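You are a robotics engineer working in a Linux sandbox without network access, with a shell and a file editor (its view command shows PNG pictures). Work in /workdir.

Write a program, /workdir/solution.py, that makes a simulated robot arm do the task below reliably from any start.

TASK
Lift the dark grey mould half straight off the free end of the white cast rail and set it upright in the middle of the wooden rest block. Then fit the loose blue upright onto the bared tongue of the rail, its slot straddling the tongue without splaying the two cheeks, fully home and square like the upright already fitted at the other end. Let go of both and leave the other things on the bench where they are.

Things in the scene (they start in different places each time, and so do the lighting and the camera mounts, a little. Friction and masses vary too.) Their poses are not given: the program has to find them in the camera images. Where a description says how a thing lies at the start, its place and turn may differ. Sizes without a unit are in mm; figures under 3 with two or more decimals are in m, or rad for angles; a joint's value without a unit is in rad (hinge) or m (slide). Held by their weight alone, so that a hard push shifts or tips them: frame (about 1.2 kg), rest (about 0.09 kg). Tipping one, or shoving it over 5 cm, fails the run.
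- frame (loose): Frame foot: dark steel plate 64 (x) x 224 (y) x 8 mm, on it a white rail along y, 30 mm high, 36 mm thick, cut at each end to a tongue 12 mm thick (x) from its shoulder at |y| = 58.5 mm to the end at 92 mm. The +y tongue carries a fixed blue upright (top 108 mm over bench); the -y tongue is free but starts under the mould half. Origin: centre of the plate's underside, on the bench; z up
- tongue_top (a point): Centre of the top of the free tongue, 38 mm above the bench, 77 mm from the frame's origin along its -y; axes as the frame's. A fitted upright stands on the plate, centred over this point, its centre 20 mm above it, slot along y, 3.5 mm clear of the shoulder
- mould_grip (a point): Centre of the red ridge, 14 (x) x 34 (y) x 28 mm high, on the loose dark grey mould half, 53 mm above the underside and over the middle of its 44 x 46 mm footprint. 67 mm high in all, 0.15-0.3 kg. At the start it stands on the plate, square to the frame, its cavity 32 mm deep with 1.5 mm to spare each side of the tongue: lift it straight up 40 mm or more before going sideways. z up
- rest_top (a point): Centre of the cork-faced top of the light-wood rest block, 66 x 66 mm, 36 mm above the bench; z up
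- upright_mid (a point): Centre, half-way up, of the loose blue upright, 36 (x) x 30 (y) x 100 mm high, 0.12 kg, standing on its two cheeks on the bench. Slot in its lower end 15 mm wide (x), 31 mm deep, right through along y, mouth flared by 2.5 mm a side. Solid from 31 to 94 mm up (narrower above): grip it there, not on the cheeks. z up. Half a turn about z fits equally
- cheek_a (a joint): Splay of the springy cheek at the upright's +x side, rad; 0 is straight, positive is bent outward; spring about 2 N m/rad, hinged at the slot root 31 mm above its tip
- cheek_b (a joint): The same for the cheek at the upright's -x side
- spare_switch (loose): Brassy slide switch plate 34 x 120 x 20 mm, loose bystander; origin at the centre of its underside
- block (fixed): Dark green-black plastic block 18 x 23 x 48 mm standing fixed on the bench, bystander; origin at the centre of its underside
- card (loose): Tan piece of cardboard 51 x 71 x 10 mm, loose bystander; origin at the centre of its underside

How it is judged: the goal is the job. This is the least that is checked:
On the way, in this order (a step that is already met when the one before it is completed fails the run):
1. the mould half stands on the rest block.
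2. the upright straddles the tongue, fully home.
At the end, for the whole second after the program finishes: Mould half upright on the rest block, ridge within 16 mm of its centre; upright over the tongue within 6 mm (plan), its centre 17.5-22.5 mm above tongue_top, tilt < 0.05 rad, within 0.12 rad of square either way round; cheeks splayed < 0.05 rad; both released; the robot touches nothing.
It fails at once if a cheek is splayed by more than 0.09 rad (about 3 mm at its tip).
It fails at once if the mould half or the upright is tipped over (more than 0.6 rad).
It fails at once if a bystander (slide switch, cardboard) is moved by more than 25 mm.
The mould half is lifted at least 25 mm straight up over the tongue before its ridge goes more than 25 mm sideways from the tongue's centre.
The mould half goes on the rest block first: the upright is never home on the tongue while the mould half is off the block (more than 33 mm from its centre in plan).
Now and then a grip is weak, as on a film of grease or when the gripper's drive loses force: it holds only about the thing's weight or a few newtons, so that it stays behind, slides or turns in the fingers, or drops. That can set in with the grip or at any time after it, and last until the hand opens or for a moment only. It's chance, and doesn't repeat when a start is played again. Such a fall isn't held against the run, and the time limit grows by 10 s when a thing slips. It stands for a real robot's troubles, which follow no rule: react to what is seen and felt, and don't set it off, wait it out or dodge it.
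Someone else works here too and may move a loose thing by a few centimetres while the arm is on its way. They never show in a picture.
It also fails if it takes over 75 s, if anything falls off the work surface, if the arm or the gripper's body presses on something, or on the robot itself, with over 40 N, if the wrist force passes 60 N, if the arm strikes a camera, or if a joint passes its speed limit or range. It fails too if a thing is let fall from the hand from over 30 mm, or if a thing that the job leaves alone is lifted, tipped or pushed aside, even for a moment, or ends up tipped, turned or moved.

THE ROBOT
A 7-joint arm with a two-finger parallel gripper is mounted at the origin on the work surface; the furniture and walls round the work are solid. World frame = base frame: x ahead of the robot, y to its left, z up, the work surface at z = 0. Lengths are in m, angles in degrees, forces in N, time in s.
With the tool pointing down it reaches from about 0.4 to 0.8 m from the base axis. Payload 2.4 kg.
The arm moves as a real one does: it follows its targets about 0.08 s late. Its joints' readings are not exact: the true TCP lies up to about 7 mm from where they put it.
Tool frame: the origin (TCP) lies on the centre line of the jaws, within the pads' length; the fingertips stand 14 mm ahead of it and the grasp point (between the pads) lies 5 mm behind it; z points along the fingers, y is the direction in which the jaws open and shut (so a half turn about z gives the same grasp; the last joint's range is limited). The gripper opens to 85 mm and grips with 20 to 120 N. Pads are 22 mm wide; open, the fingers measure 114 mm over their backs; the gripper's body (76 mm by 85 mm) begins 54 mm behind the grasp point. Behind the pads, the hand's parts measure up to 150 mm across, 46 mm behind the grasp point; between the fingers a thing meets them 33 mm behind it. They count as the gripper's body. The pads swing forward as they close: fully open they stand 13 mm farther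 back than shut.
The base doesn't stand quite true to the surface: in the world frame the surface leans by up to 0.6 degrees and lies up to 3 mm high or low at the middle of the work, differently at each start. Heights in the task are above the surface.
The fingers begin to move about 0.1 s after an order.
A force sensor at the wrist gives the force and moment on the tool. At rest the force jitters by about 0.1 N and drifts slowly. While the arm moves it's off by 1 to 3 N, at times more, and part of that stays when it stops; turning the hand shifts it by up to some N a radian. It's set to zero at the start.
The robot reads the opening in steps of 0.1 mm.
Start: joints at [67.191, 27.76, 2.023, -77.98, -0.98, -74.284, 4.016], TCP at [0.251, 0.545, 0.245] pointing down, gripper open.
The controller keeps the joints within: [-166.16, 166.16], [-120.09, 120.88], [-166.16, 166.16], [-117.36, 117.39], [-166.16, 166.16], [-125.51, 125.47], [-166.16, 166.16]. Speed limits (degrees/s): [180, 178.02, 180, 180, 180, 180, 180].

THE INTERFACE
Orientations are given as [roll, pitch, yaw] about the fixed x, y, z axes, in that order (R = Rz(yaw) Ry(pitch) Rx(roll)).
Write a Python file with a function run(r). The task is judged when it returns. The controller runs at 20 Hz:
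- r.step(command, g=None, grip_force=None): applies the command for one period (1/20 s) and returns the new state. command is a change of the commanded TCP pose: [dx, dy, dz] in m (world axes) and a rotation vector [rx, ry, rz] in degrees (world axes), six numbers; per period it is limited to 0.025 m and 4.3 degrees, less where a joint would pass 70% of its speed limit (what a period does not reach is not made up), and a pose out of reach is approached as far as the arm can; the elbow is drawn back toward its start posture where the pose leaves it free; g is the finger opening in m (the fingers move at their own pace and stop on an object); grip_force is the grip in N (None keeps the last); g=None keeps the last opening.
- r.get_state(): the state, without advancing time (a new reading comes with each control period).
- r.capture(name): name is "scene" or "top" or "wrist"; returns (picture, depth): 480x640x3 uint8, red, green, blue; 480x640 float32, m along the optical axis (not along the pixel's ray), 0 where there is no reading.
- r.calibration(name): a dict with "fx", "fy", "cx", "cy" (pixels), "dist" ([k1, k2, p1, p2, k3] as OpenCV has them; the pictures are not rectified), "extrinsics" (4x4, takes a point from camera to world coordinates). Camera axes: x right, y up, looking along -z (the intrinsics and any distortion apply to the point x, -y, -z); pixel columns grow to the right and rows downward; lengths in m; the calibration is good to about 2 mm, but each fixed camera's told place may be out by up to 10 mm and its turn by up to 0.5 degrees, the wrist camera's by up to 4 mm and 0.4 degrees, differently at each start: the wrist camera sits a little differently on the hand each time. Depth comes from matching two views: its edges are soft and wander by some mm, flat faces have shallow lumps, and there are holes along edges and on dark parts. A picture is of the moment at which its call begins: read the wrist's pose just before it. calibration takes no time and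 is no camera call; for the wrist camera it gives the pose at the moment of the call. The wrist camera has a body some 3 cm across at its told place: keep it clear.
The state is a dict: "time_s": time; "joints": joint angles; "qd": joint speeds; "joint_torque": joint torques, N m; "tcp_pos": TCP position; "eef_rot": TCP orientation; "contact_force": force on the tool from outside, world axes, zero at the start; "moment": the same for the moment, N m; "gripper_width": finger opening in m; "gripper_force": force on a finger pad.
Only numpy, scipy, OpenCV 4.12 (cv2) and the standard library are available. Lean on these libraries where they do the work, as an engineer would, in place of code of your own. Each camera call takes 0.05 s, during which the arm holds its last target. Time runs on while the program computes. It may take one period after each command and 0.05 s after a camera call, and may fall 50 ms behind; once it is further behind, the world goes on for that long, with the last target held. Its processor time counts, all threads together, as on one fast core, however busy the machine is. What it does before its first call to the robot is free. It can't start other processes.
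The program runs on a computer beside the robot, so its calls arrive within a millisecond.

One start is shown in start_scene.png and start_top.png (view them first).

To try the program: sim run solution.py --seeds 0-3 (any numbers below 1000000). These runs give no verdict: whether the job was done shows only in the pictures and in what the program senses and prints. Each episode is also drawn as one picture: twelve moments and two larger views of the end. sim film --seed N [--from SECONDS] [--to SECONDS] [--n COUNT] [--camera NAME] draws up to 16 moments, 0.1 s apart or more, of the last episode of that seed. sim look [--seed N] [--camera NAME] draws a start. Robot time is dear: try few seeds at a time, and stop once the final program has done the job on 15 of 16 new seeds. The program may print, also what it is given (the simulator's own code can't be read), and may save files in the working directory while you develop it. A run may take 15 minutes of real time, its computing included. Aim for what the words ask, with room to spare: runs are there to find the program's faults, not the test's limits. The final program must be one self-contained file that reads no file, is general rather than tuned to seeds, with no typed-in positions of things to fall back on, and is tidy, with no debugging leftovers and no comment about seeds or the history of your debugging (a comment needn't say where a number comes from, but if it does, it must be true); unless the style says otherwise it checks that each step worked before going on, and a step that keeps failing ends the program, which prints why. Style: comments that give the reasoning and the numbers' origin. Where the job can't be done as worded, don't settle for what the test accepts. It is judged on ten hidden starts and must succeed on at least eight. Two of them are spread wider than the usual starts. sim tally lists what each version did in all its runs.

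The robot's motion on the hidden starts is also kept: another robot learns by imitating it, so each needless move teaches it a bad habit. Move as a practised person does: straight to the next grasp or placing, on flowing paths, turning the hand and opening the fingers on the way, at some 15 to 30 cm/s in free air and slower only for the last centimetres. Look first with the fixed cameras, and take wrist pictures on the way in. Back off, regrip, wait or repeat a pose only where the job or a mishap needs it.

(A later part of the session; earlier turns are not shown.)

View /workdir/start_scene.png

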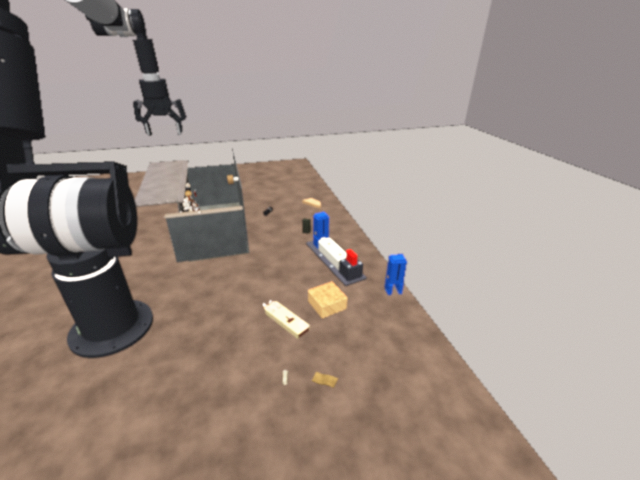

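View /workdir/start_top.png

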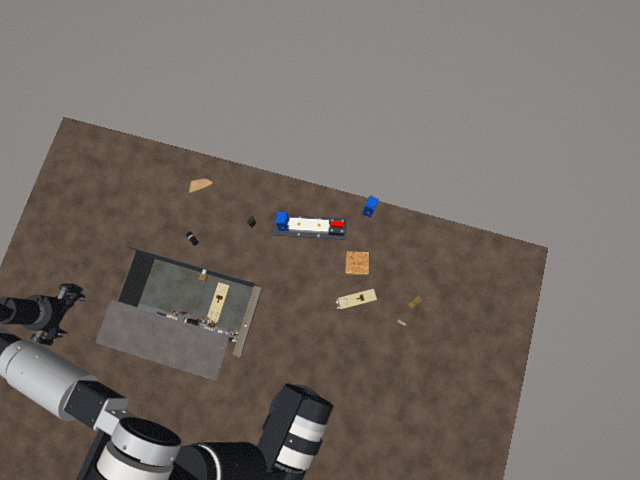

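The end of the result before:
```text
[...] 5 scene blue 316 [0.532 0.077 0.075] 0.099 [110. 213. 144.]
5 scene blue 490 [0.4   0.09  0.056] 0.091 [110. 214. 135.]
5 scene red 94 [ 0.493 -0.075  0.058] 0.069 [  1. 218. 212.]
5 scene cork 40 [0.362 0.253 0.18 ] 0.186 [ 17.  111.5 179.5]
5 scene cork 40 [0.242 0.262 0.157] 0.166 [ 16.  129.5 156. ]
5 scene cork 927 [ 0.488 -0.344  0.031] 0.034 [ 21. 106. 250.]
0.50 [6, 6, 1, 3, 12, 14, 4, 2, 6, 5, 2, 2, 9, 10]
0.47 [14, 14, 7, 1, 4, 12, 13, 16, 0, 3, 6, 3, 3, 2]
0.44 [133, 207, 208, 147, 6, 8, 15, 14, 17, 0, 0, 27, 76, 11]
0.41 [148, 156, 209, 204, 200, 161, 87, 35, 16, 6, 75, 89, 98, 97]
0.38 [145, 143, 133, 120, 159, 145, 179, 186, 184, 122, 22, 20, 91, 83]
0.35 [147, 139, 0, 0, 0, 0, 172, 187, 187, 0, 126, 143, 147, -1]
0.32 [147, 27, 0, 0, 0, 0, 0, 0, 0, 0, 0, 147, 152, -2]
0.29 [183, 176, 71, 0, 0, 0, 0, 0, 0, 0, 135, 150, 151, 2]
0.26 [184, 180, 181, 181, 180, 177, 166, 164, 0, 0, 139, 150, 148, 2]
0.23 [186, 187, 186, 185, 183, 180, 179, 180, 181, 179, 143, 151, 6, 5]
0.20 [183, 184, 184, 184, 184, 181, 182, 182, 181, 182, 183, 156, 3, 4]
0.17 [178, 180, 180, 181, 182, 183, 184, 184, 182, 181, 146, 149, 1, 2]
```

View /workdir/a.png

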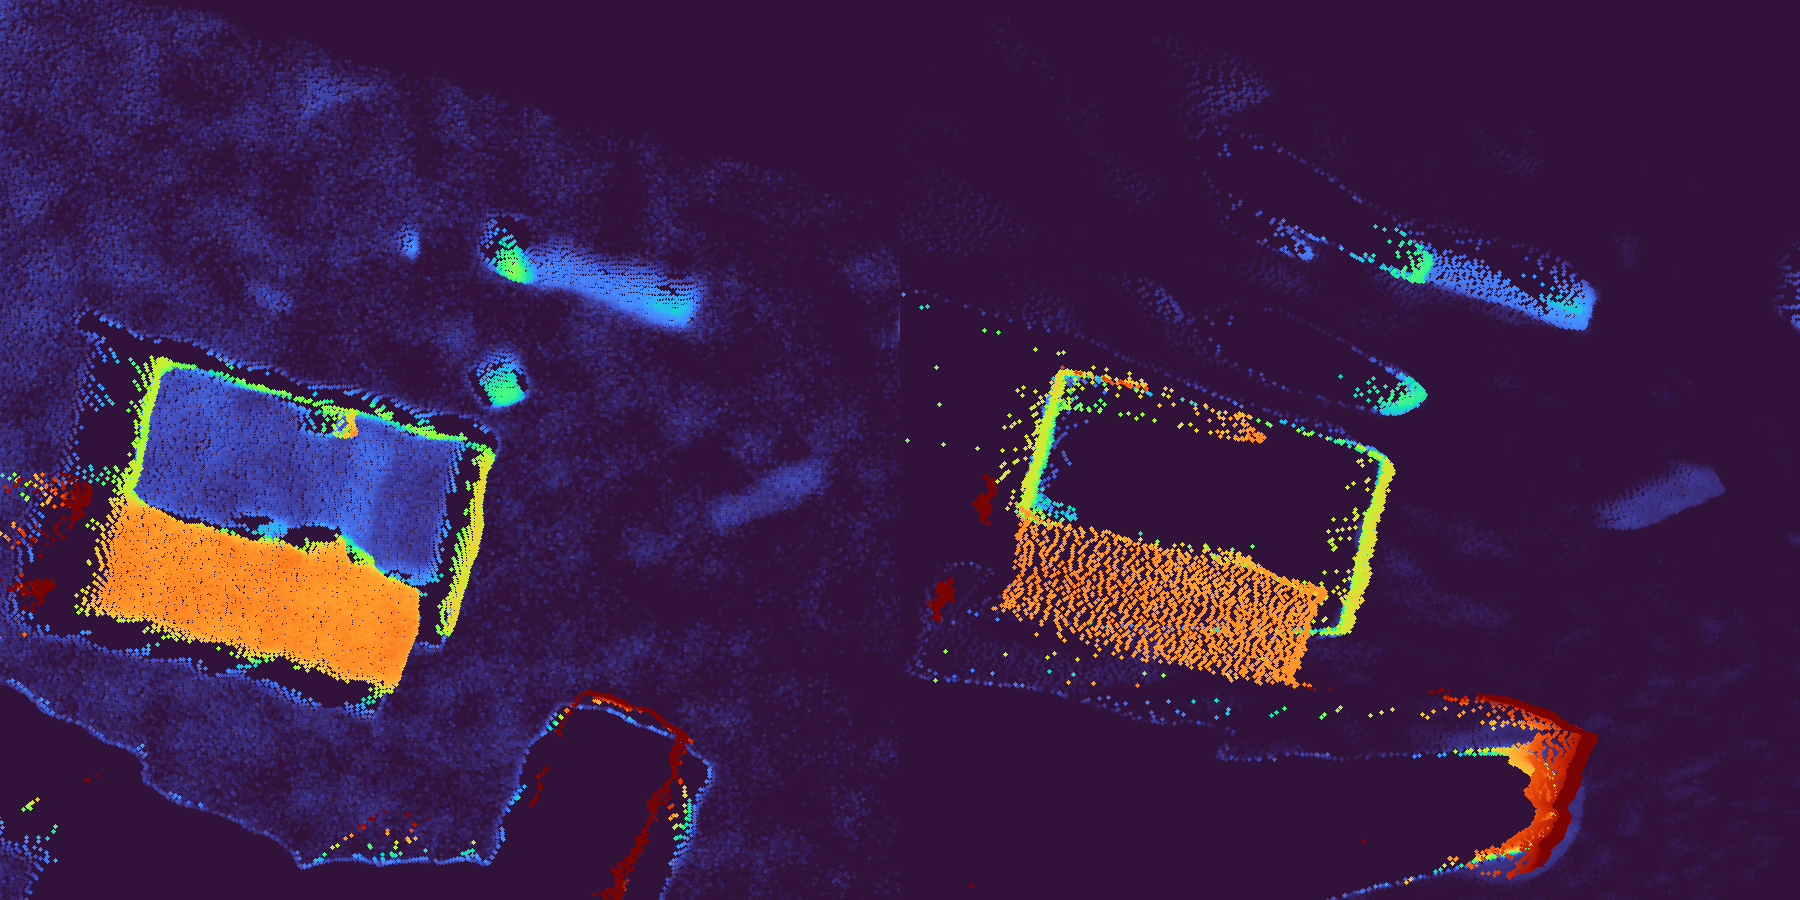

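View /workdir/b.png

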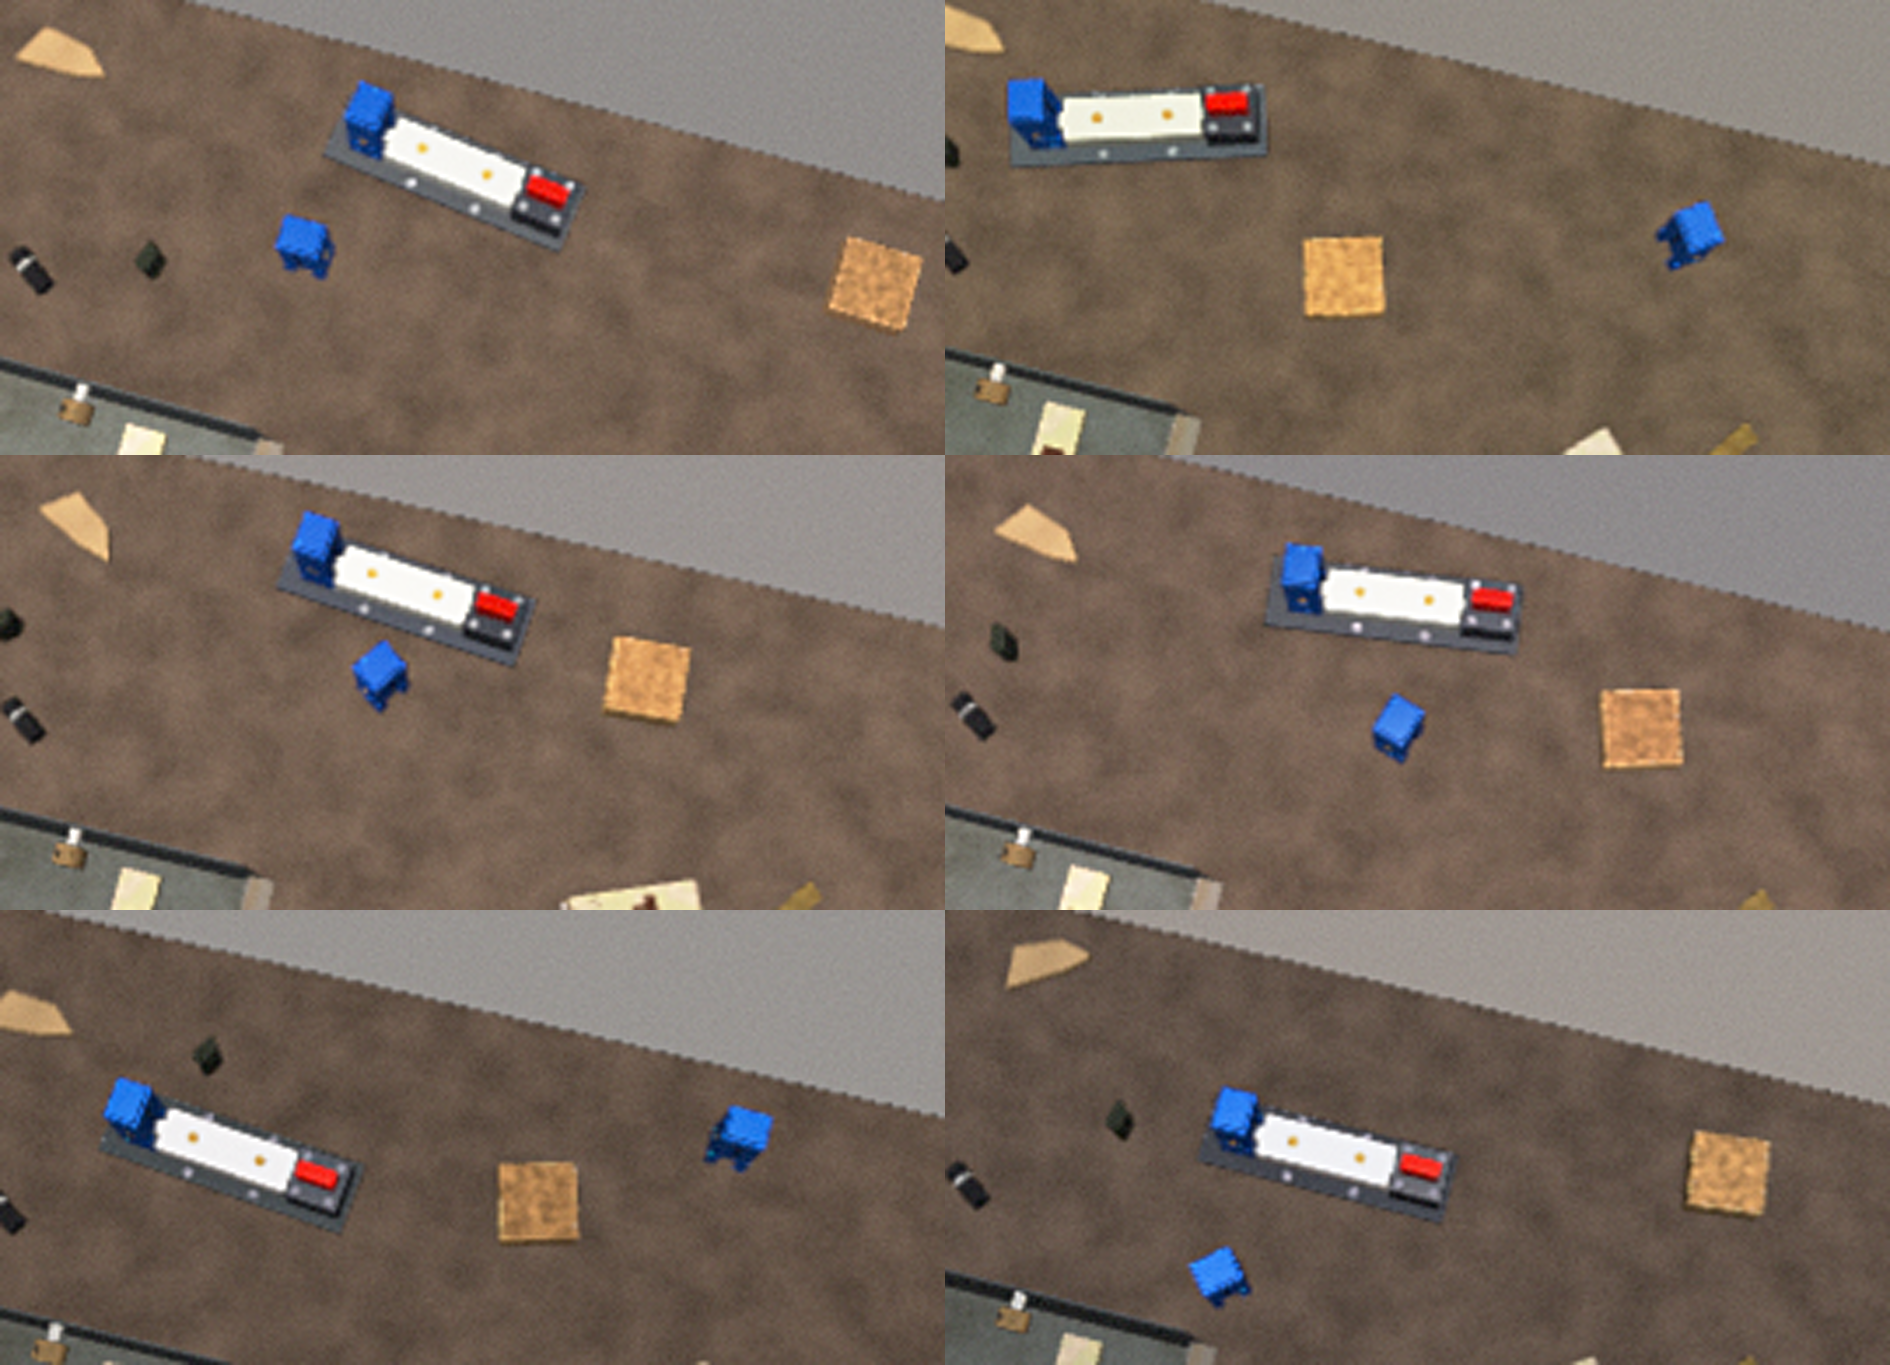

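```bash
cd /workdir; cat > probe2.py <<'E'
import numpy as np, pickle
from scipy.spatial.transform import Rotation as Ro
def run(r):
    s=r.get_state(); p=s['tcp_pos'].copy(); R=Ro.from_euler('xyz',s['eef_rot'],degrees=True)
    out=[];log=[]
    def go(q,yaw,T,g=None):
        nonlocal p,R
        R1=Ro.from_euler('xyz',[180,0,yaw],degrees=True); w=(R1*R.inv()).as_rotvec(degrees=True); d=np.array(q)-p
        u=np.linspace(0,1,int(T*20)+1); u=u**3*(10-15*u+6*u*u)
        for k,du in enumerate(list(np.diff(u))+[0]*5):
            p=p+d*du
            log.append((p,r.step(np.r_[d*du,w*du],g=g)))
        R=R1
        s=r.get_state(); out.append((s,r.calibration('wrist'))+tuple(r.capture('wrist')))
        print(np.round(s['tcp_pos']-p,4),s['eef_rot'].round(2),s['joints'].round(0),s['contact_force'].round(1),s['gripper_width'])
    go([.5,.1,.28],78,2.5)
    go([.496,-.071,.2],78,1.2,.05)
    go([.496,-.071,.14],78,.6)
    go([.496,-.071,.095],78,.6)
    go([.49,-.34,.15],78,1.5)
    go([.44,0,.25],30,2)
    go([.405,.093,.22],20,1,.06)
    go([.405,.093,.17],20,1,.036)
    go([.405,.093,.17],20,.5,.0)
    pickle.dump((out,log),open('d/w5.pkl','wb'))
E
sim run probe2.py --seeds 5; cat > v3.py <<'E'
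exec(open('v.py').read().split('o=O[0]')[0])
W,log=pickle.load(open('d/w5.pkl','rb'))
cv2.imwrite('a.png',g([w[2] for w in W],3)[...,::-1])
L=[]
for w in W:
    z=cloud(w[1],w[3])[...,2]
    im=cv2.applyColorMap(np.clip((z+.02)/.14*255,0,255).astype('u1'),cv2.COLORMAP_TURBO);im[w[3]==0]=0
    L.append(im)
cv2.imwrite('b.png',g(L,3))
from scipy.spatial.transform import Rotation as Ro
np.set_printoptions(precision=4,suppress=True)
for w in W[:3]:
    T=np.eye(4);T[:3,:3]=Ro.from_euler('xyz',w[0]['eef_rot'],degrees=True).as_matrix();T[:3,3]=w[0]['tcp_pos']
    print(np.linalg.inv(T)@w[1]['extrinsics'])
for p,s in log[55:105]: print(round(s['time_s'],2),p,s['tcp_pos']-p,s['contact_force'].round(1))
E
python3 v3.py
```

View /workdir/a.png

View /workdir/b.png

```text
seed 5: ran (14.9 s)
  peaks (forces smoothed over 0.04 s; joint_speed as a share of its limit): {'wrist_N': 0.99, 'joint_speed': 0.44}
  printed:
    [0.0006 0.001  0.0007] [-1.7999e+02 -1.2000e-01  7.8060e+01] [ 23.  18. -10. -88.   3. -74. -65.] [-0.2 -0.1 -0.1] 0.085384
    [0.0002 0.0011 0.0004] [-1.7994e+02 -1.4000e-01  7.8070e+01] [  4.  21. -11. -96.   4. -63. -86.] [-0.1 -0.  -0. ] 0.050024
    [0.0005 0.0006 0.0009] [ 1.7999e+02 -1.5000e-01  7.7980e+01] [   3.   24.   -9. -101.    5.  -55.  -86.] [0.  0.2 0.2] 0.050024
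    [0.0002 0.0006 0.0005] [-1.7996e+02 -1.5000e-01  7.7960e+01] [   1.   28.   -7. -103.    5.  -49.  -86.] [ 0.1 -0.1 -0.1] 0.050024
    [0.001  0.0009 0.0006] [-1.7999e+02 -1.2000e-01  7.8100e+01] [ -28.   33.   -4.  -84.    3.  -63. -112.] [-0.1 -0.1 -0.3] 0.050024
    [ 0.0001 -0.      0.0012] [ 1.7998e+02 -1.5000e-01  2.9950e+01] [  10.    9.   -6. -103.    1.  -68.  -26.] [ 0.6 -0.1 -0.1] 0.050024
    [-0.0003  0.0001  0.0007] [ 1.7997e+02 -4.0000e-02  2.0010e+01] [  21.    7.   -4. -110.    0.  -63.   -3.] [ 0.5 -0.1  0. ] 0.060008
    [-0.      0.0003  0.0009] [ 1.8e+02 -1.0e-01  2.0e+01] [  23.   11.   -5. -113.    1.  -56.   -3.] [ 0.5 -0.1  0.1] 0.035983999999999995
    [0.0002 0.0003 0.0009] [ 1.8e+02 -1.1e-01  2.0e+01] [  23.   11.   -6. -113.    1.  -56.   -4.] [ 0.5 -0.2 -0.1] 0.0
seed 5 drawn, picture: /workdir/pics/film_7_5.png
1 run
[[ 0.      0.9521  0.3056  0.0791]
 [ 1.      0.     -0.0002 -0.0188]
 [-0.0002  0.3056 -0.9521 -0.1284]
 [ 0.      0.      0.      1.    ]]
[[ 0.      0.9521  0.3056  0.0791]
 [ 1.      0.     -0.0002 -0.0188]
 [-0.0002  0.3056 -0.9521 -0.1284]
 [ 0.      0.      0.      1.    ]]
[[ 0.      0.9521  0.3056  0.0791]
 [ 1.      0.     -0.0002 -0.0188]
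 [-0.0002  0.3056 -0.9521 -0.1284]
 [ 0.      0.      0.      1.    ]]
2.85 [0.5    0.0999 0.2799] [0.0008 0.0011 0.0011] [-0.1 -0.   0.2]
2.9 [0.5    0.0991 0.2796] [0.0006 0.0015 0.0015] [ 0.  -0.   0.1]
2.95 [0.4999 0.0973 0.2787] [0.0004 0.0027 0.0021] [0.3 0.2 0.3]
3.0 [0.4999 0.0939 0.2772] [0.0001 0.0047 0.003 ] [ 0.  -0.   0.3]
3.05 [0.4997 0.089  0.2748] [0.0003 0.0071 0.004 ] [-0.   0.5 -0.1]
3.1 [0.4996 0.0823 0.2717] [0.0004 0.0098 0.0051] [-0.2  0.6  0.6]
3.15 [0.4994 0.074  0.2678] [0.0005 0.0126 0.0061] [-0.3  0.2  0.3]
3.2 [0.4992 0.0641 0.2632] [0.0006 0.0147 0.007 ] [0.7 0.2 1.2]
3.25 [0.4989 0.0529 0.258 ] [0.0006 0.0163 0.0081] [-0.2  0.7  1.3]
3.3 [0.4986 0.0407 0.2523] [0.0006 0.0176 0.0093] [-0.3  0.4  1.8]
3.35 [0.4983 0.0278 0.2462] [0.0007 0.0186 0.0102] [0.4 0.6 0.8]
3.4 [0.498  0.0145 0.24  ] [0.0006 0.0191 0.0107] [-0.5  0.  -0. ]
3.45 [0.4977 0.0012 0.2338] [0.0006 0.0191 0.0108] [-1.2 -0.4  0.3]
3.5 [ 0.4974 -0.0117  0.2277] [0.0005 0.0185 0.0105] [-0.7 -0.6 -0.4]
3.55 [ 0.4971 -0.0239  0.222 ] [0.0004 0.0175 0.0101] [ 0.3 -1.   0. ]
3.6 [ 0.4968 -0.0351  0.2168] [0.0002 0.0159 0.0093] [-0.7  0.2 -0.5]
3.65 [ 0.4966 -0.045   0.2122] [0.0001 0.014  0.0084] [-0.2  0.4 -1.1]
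3.7 [ 0.4964 -0.0533  0.2083] [-0.0001  0.0118  0.0074] [ 0.3 -0.  -0.5]
3.75 [ 0.4963 -0.06    0.2052] [-0.0002  0.0093  0.0062] [ 0.2 -1.2 -0.5]
3.8 [ 0.4961 -0.0649  0.2028] [-0.0003  0.0068  0.005 ] [ 0.1 -1.1 -0.7]
3.85 [ 0.4961 -0.0683  0.2013] [-0.0004  0.0042  0.0039] [-0.  -1.3 -0.9]
3.9 [ 0.496  -0.0701  0.2004] [-0.0005  0.0017  0.0029] [ 0.1 -0.3 -1. ]
3.95 [ 0.496  -0.0709  0.2001] [-0.0005 -0.0003  0.0021] [-0.4 -0.8 -0.1]
4.0 [ 0.496 -0.071  0.2  ] [-0.0004 -0.001   0.0016] [ 0.1 -0.5 -0.2]
4.05 [ 0.496 -0.071  0.2  ] [-0.0001 -0.0006  0.0013] [ 0.2 -0.4  0.2]
4.1 [ 0.496 -0.071  0.2  ] [0.0001 0.0003 0.0009] [-0.2 -0.   0.1]
4.15 [ 0.496 -0.071  0.2  ] [0.0002 0.0009 0.0006] [-0.1 -0.2 -0.1]
4.2 [ 0.496 -0.071  0.2  ] [0.0002 0.0011 0.0004] [-0.1 -0.1 -0. ]
4.25 [ 0.496 -0.071  0.2  ] [0.0002 0.0011 0.0004] [-0.1 -0.  -0. ]
4.35 [ 0.496  -0.071   0.1997] [0.0003 0.001  0.0009] [-0.  -0.   0.1]
4.4 [ 0.496  -0.071   0.1979] [0.0004 0.0008 0.0027] [ 0.1 -0.2  0.5]
4.45 [ 0.496  -0.071   0.1938] [0.0007 0.0006 0.006 ] [0.1 0.3 0.9]
4.5 [ 0.496  -0.071   0.1874] [0.0011 0.0005 0.01  ] [-0.2  0.2  1. ]
4.55 [ 0.496  -0.071   0.1792] [0.0013 0.0003 0.0133] [-0.6 -0.4  1.2]
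4.6 [ 0.496 -0.071  0.17 ] [0.0012 0.     0.0151] [0.4 0.2 0.5]
4.65 [ 0.496  -0.071   0.1608] [ 0.0009 -0.0002  0.0153] [ 0.5  0.4 -0.1]
4.7 [ 0.496  -0.071   0.1526] [ 0.0004 -0.0001  0.0138] [-0.   0.  -0.3]
4.75 [ 0.496  -0.071   0.1462] [-0.     -0.      0.0111] [-0.2  0.9 -0.4]
4.8 [ 0.496  -0.071   0.1421] [-0.0005  0.      0.0075] [-0.6  0.  -1.6]
4.85 [ 0.496  -0.071   0.1403] [-0.0008  0.0001  0.0039] [-0.9  0.5 -1.4]
4.9 [ 0.496 -0.071  0.14 ] [-0.0009  0.0001  0.0012] [-0.3  0.3 -1.1]
4.95 [ 0.496 -0.071  0.14 ] [-0.0005  0.0002  0.0004] [-0.3  0.1 -0.5]
5.0 [ 0.496 -0.071  0.14 ] [-0.0002  0.0003  0.0004] [-0.4  0.  -0.4]
5.05 [ 0.496 -0.071  0.14 ] [0.     0.0005 0.0004] [-0.2  0.1 -0.2]
5.1 [ 0.496 -0.071  0.14 ] [0.0003 0.0006 0.0006] [-0.   0.4 -0.1]
5.15 [ 0.496 -0.071  0.14 ] [0.0005 0.0006 0.0009] [0.  0.2 0.2]
5.25 [ 0.496  -0.071   0.1398] [0.0005 0.0005 0.0013] [-0.1  0.   0.1]
5.3 [ 0.496  -0.071   0.1384] [0.0005 0.0004 0.0025] [ 0.1 -0.2 -0. ]
5.35 [ 0.496  -0.071   0.1353] [0.0007 0.0003 0.0051] [-0.   0.1  0.3]
5.4 [ 0.496  -0.071   0.1306] [0.0011 0.0003 0.0082] [0.1 0.1 0.5]
```

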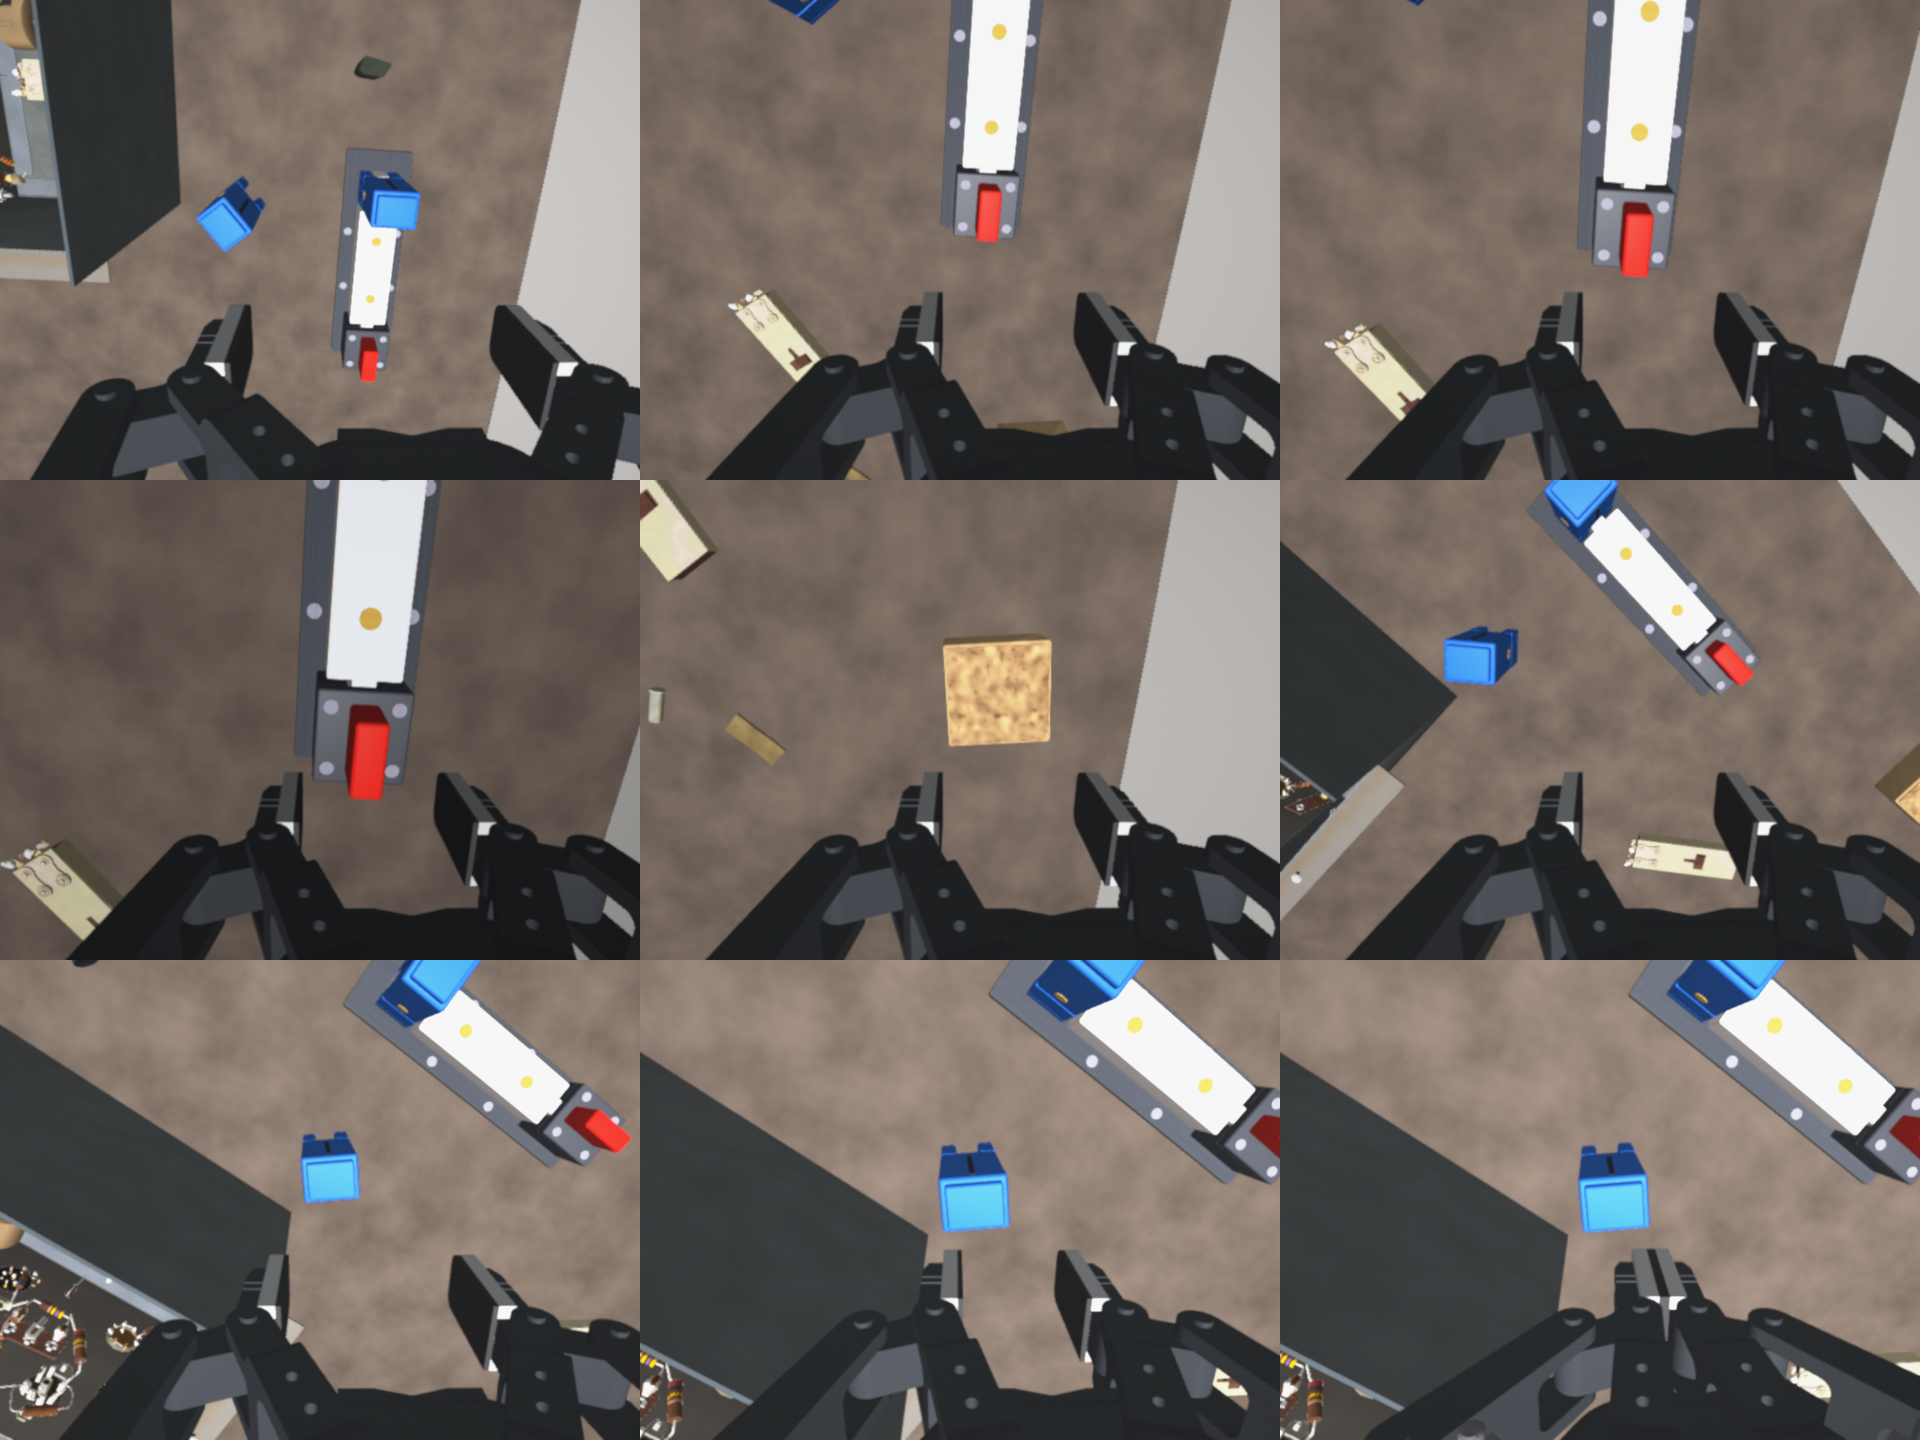

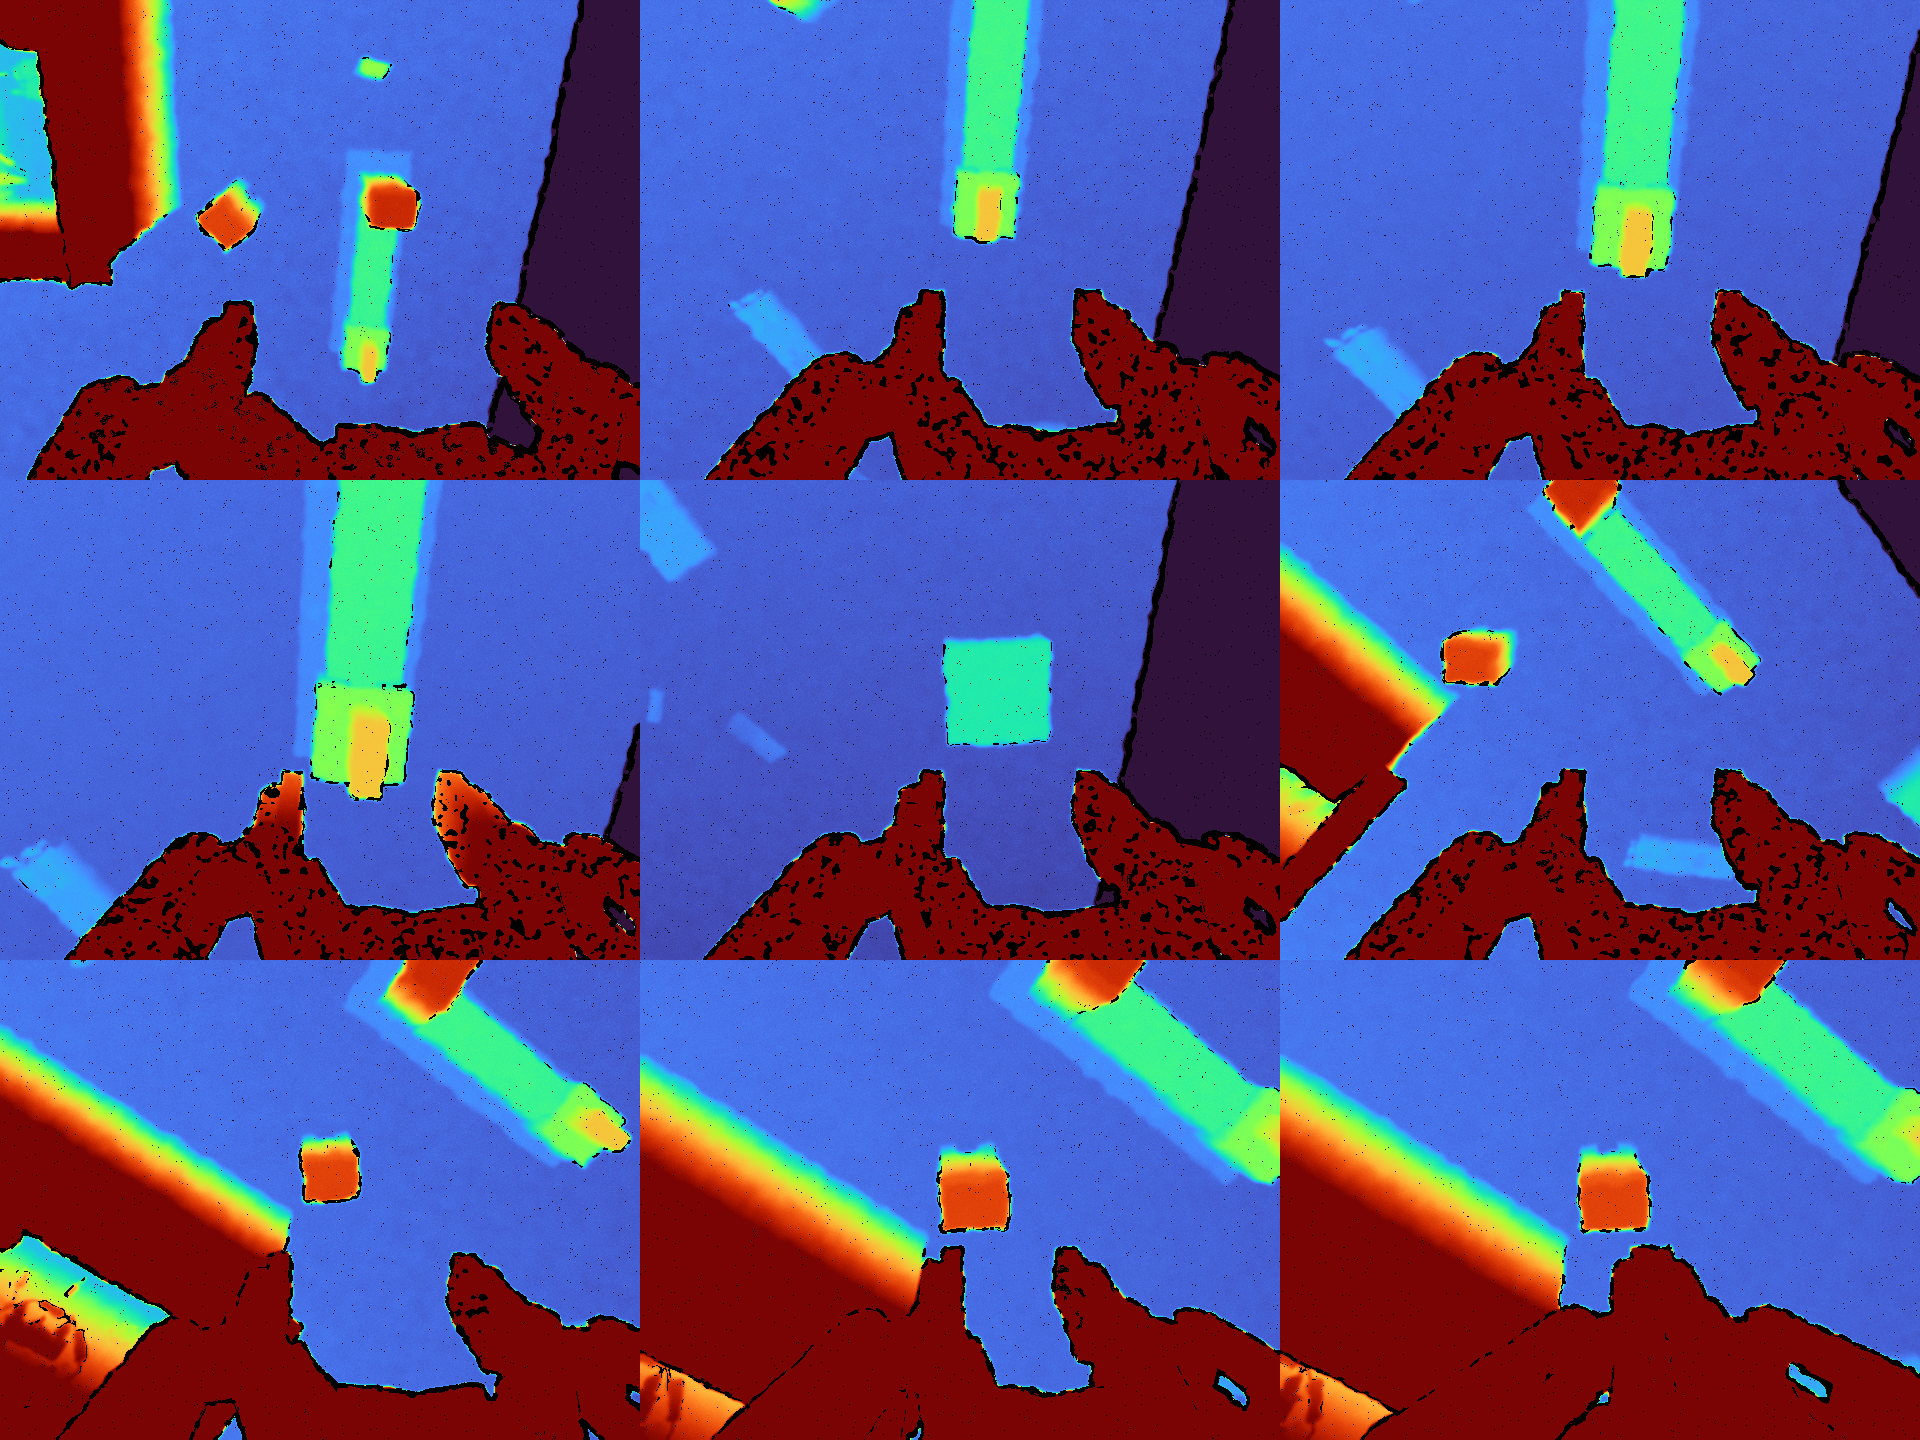

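```bash
cd /workdir; cat > v4.py <<'E'
exec(open('v.py').read().split('o=O[0]')[0])
from scipy.spatial.transform import Rotation as Ro
from scipy.optimize import least_squares
np.set_printoptions(precision=4,suppress=True)
W,log=pickle.load(open('d/w5.pkl','rb'))
for w in W:
    P=cloud(w[1],w[3]);ok=w[3]>0
    m=ok&(abs(P[...,2])<.015)
    for t in (.004,.002,.002):
        q=P[m];c=np.linalg.lstsq(np.c_[q[:,:2]-[.5,0],np.ones(len(q))],q[:,2],rcond=None)[0]
        H=P[...,2]-(P[...,:2]-[.5,0])@c[:2]-c[2];m=ok&(abs(H)<t)
    h,s,v=cv2.split(cv2.cvtColor(w[2],cv2.COLOR_RGB2HSV))
    f=lambda k,z:(np.median(H[k&ok&(abs(H-z)<.004)]).round(4) if (k&ok&(abs(H-z)<.004)).sum()>50 else 0)
    print(c,H[m].std().round(5),f((s<30)&(v>200),.038),f((s>150)&((h<5)|(h>172)),.075),f((s>120)&(h>90)&(h<125),.1),f((s>70)&(h>10)&(h<22),.036))
P=cloud(W[0][1],W[0][3]);print(P[100,40:75:2,2],P[270,60:85:2])
S=[s for p,s in log]
p=np.array([s['tcp_pos'] for s in S]);j=np.radians([s['joints'] for s in S])
def fk(a):
    out=[]
    R=Ro.from_euler('ZYZ',j[:,:3]);x=np.array([0,0,a[0]])+R.apply([a[4],0,a[1]]);R=R*Ro.from_euler('y',-j[:,3:4])
    x=x+R.apply([a[5],0,a[2]]);return (x-p).ravel()
r=least_squares(fk,[0,.4,.4,0,0,0]);print(r.x,abs(r.fun).max())
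cv2.imwrite('a.png',g([cv2.resize(o['wrist'][1][290:460,170:620],None,fx=2,fy=2,interpolation=cv2.INTER_CUBIC) for o in O],2)[...,::-1])
z=lambda im,x,y,n:cv2.resize(im[y:y+n,x:x+n],(800,800),interpolation=cv2.INTER_CUBIC)
cv2.imwrite('b.png',g([z(W[7][2],275,170,115),z(W[5][2],150,125,100),z(W[3][2],280,170,170),z(W[8][2],310,270,130)],2)[...,::-1])
E
python3 v4.py
```

View /workdir/a.png

View /workdir/b.png

```text
[-0.0055  0.011  -0.0036] 0.00083 0.0379 0.0744 0.0999 0
[-0.004   0.0126 -0.0032] 0.00076 0.038 0.0746 0 0
[-0.0041  0.0128 -0.0032] 0.00071 0.038 0.0746 0 0
[-0.0041  0.0127 -0.0033] 0.00068 0.038 0.0748 0 0.0385
[-0.0008  0.0149 -0.0017] 0.00072 0 0 0 0.0358
[-0.0059  0.0112 -0.0034] 0.00081 0.038 0.0748 0.1001 0.0357
[-0.0067  0.0099 -0.0037] 0.00078 0.0379 0.0746 0.1001 0
[-0.0064  0.0098 -0.0037] 0.00074 0.0379 0 0.1 0
[-0.0064  0.0099 -0.0037] 0.00074 0.0379 0 0.1001 0
[0.0258 0.0431 0.4093 0.4093 0.1972 0.2022 0.2009 0.2005 0.197  0.1954
 0.1923 0.1912 0.191  0.1886 0.186  0.1835 0.182  0.1803] [[0.311  0.1159 0.1549]
 [0.3118 0.1155 0.1542]
 [0.3145 0.1157 0.156 ]
 [0.3187 0.1164 0.16  ]
 [0.4985 0.182  0.4093]
 [0.3466 0.1253 0.1956]
 [0.3525 0.1269 0.2024]
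 [0.3533 0.1266 0.2019]
 [0.353  0.1258 0.2   ]
 [0.353  0.1252 0.1985]
 [0.3522 0.1242 0.1956]
 [0.3522 0.1235 0.1941]
 [0.3521 0.1228 0.1923]]
[0.0697 0.398  0.4296 0.5579 0.0087 0.0542] 0.03585686025410584
```

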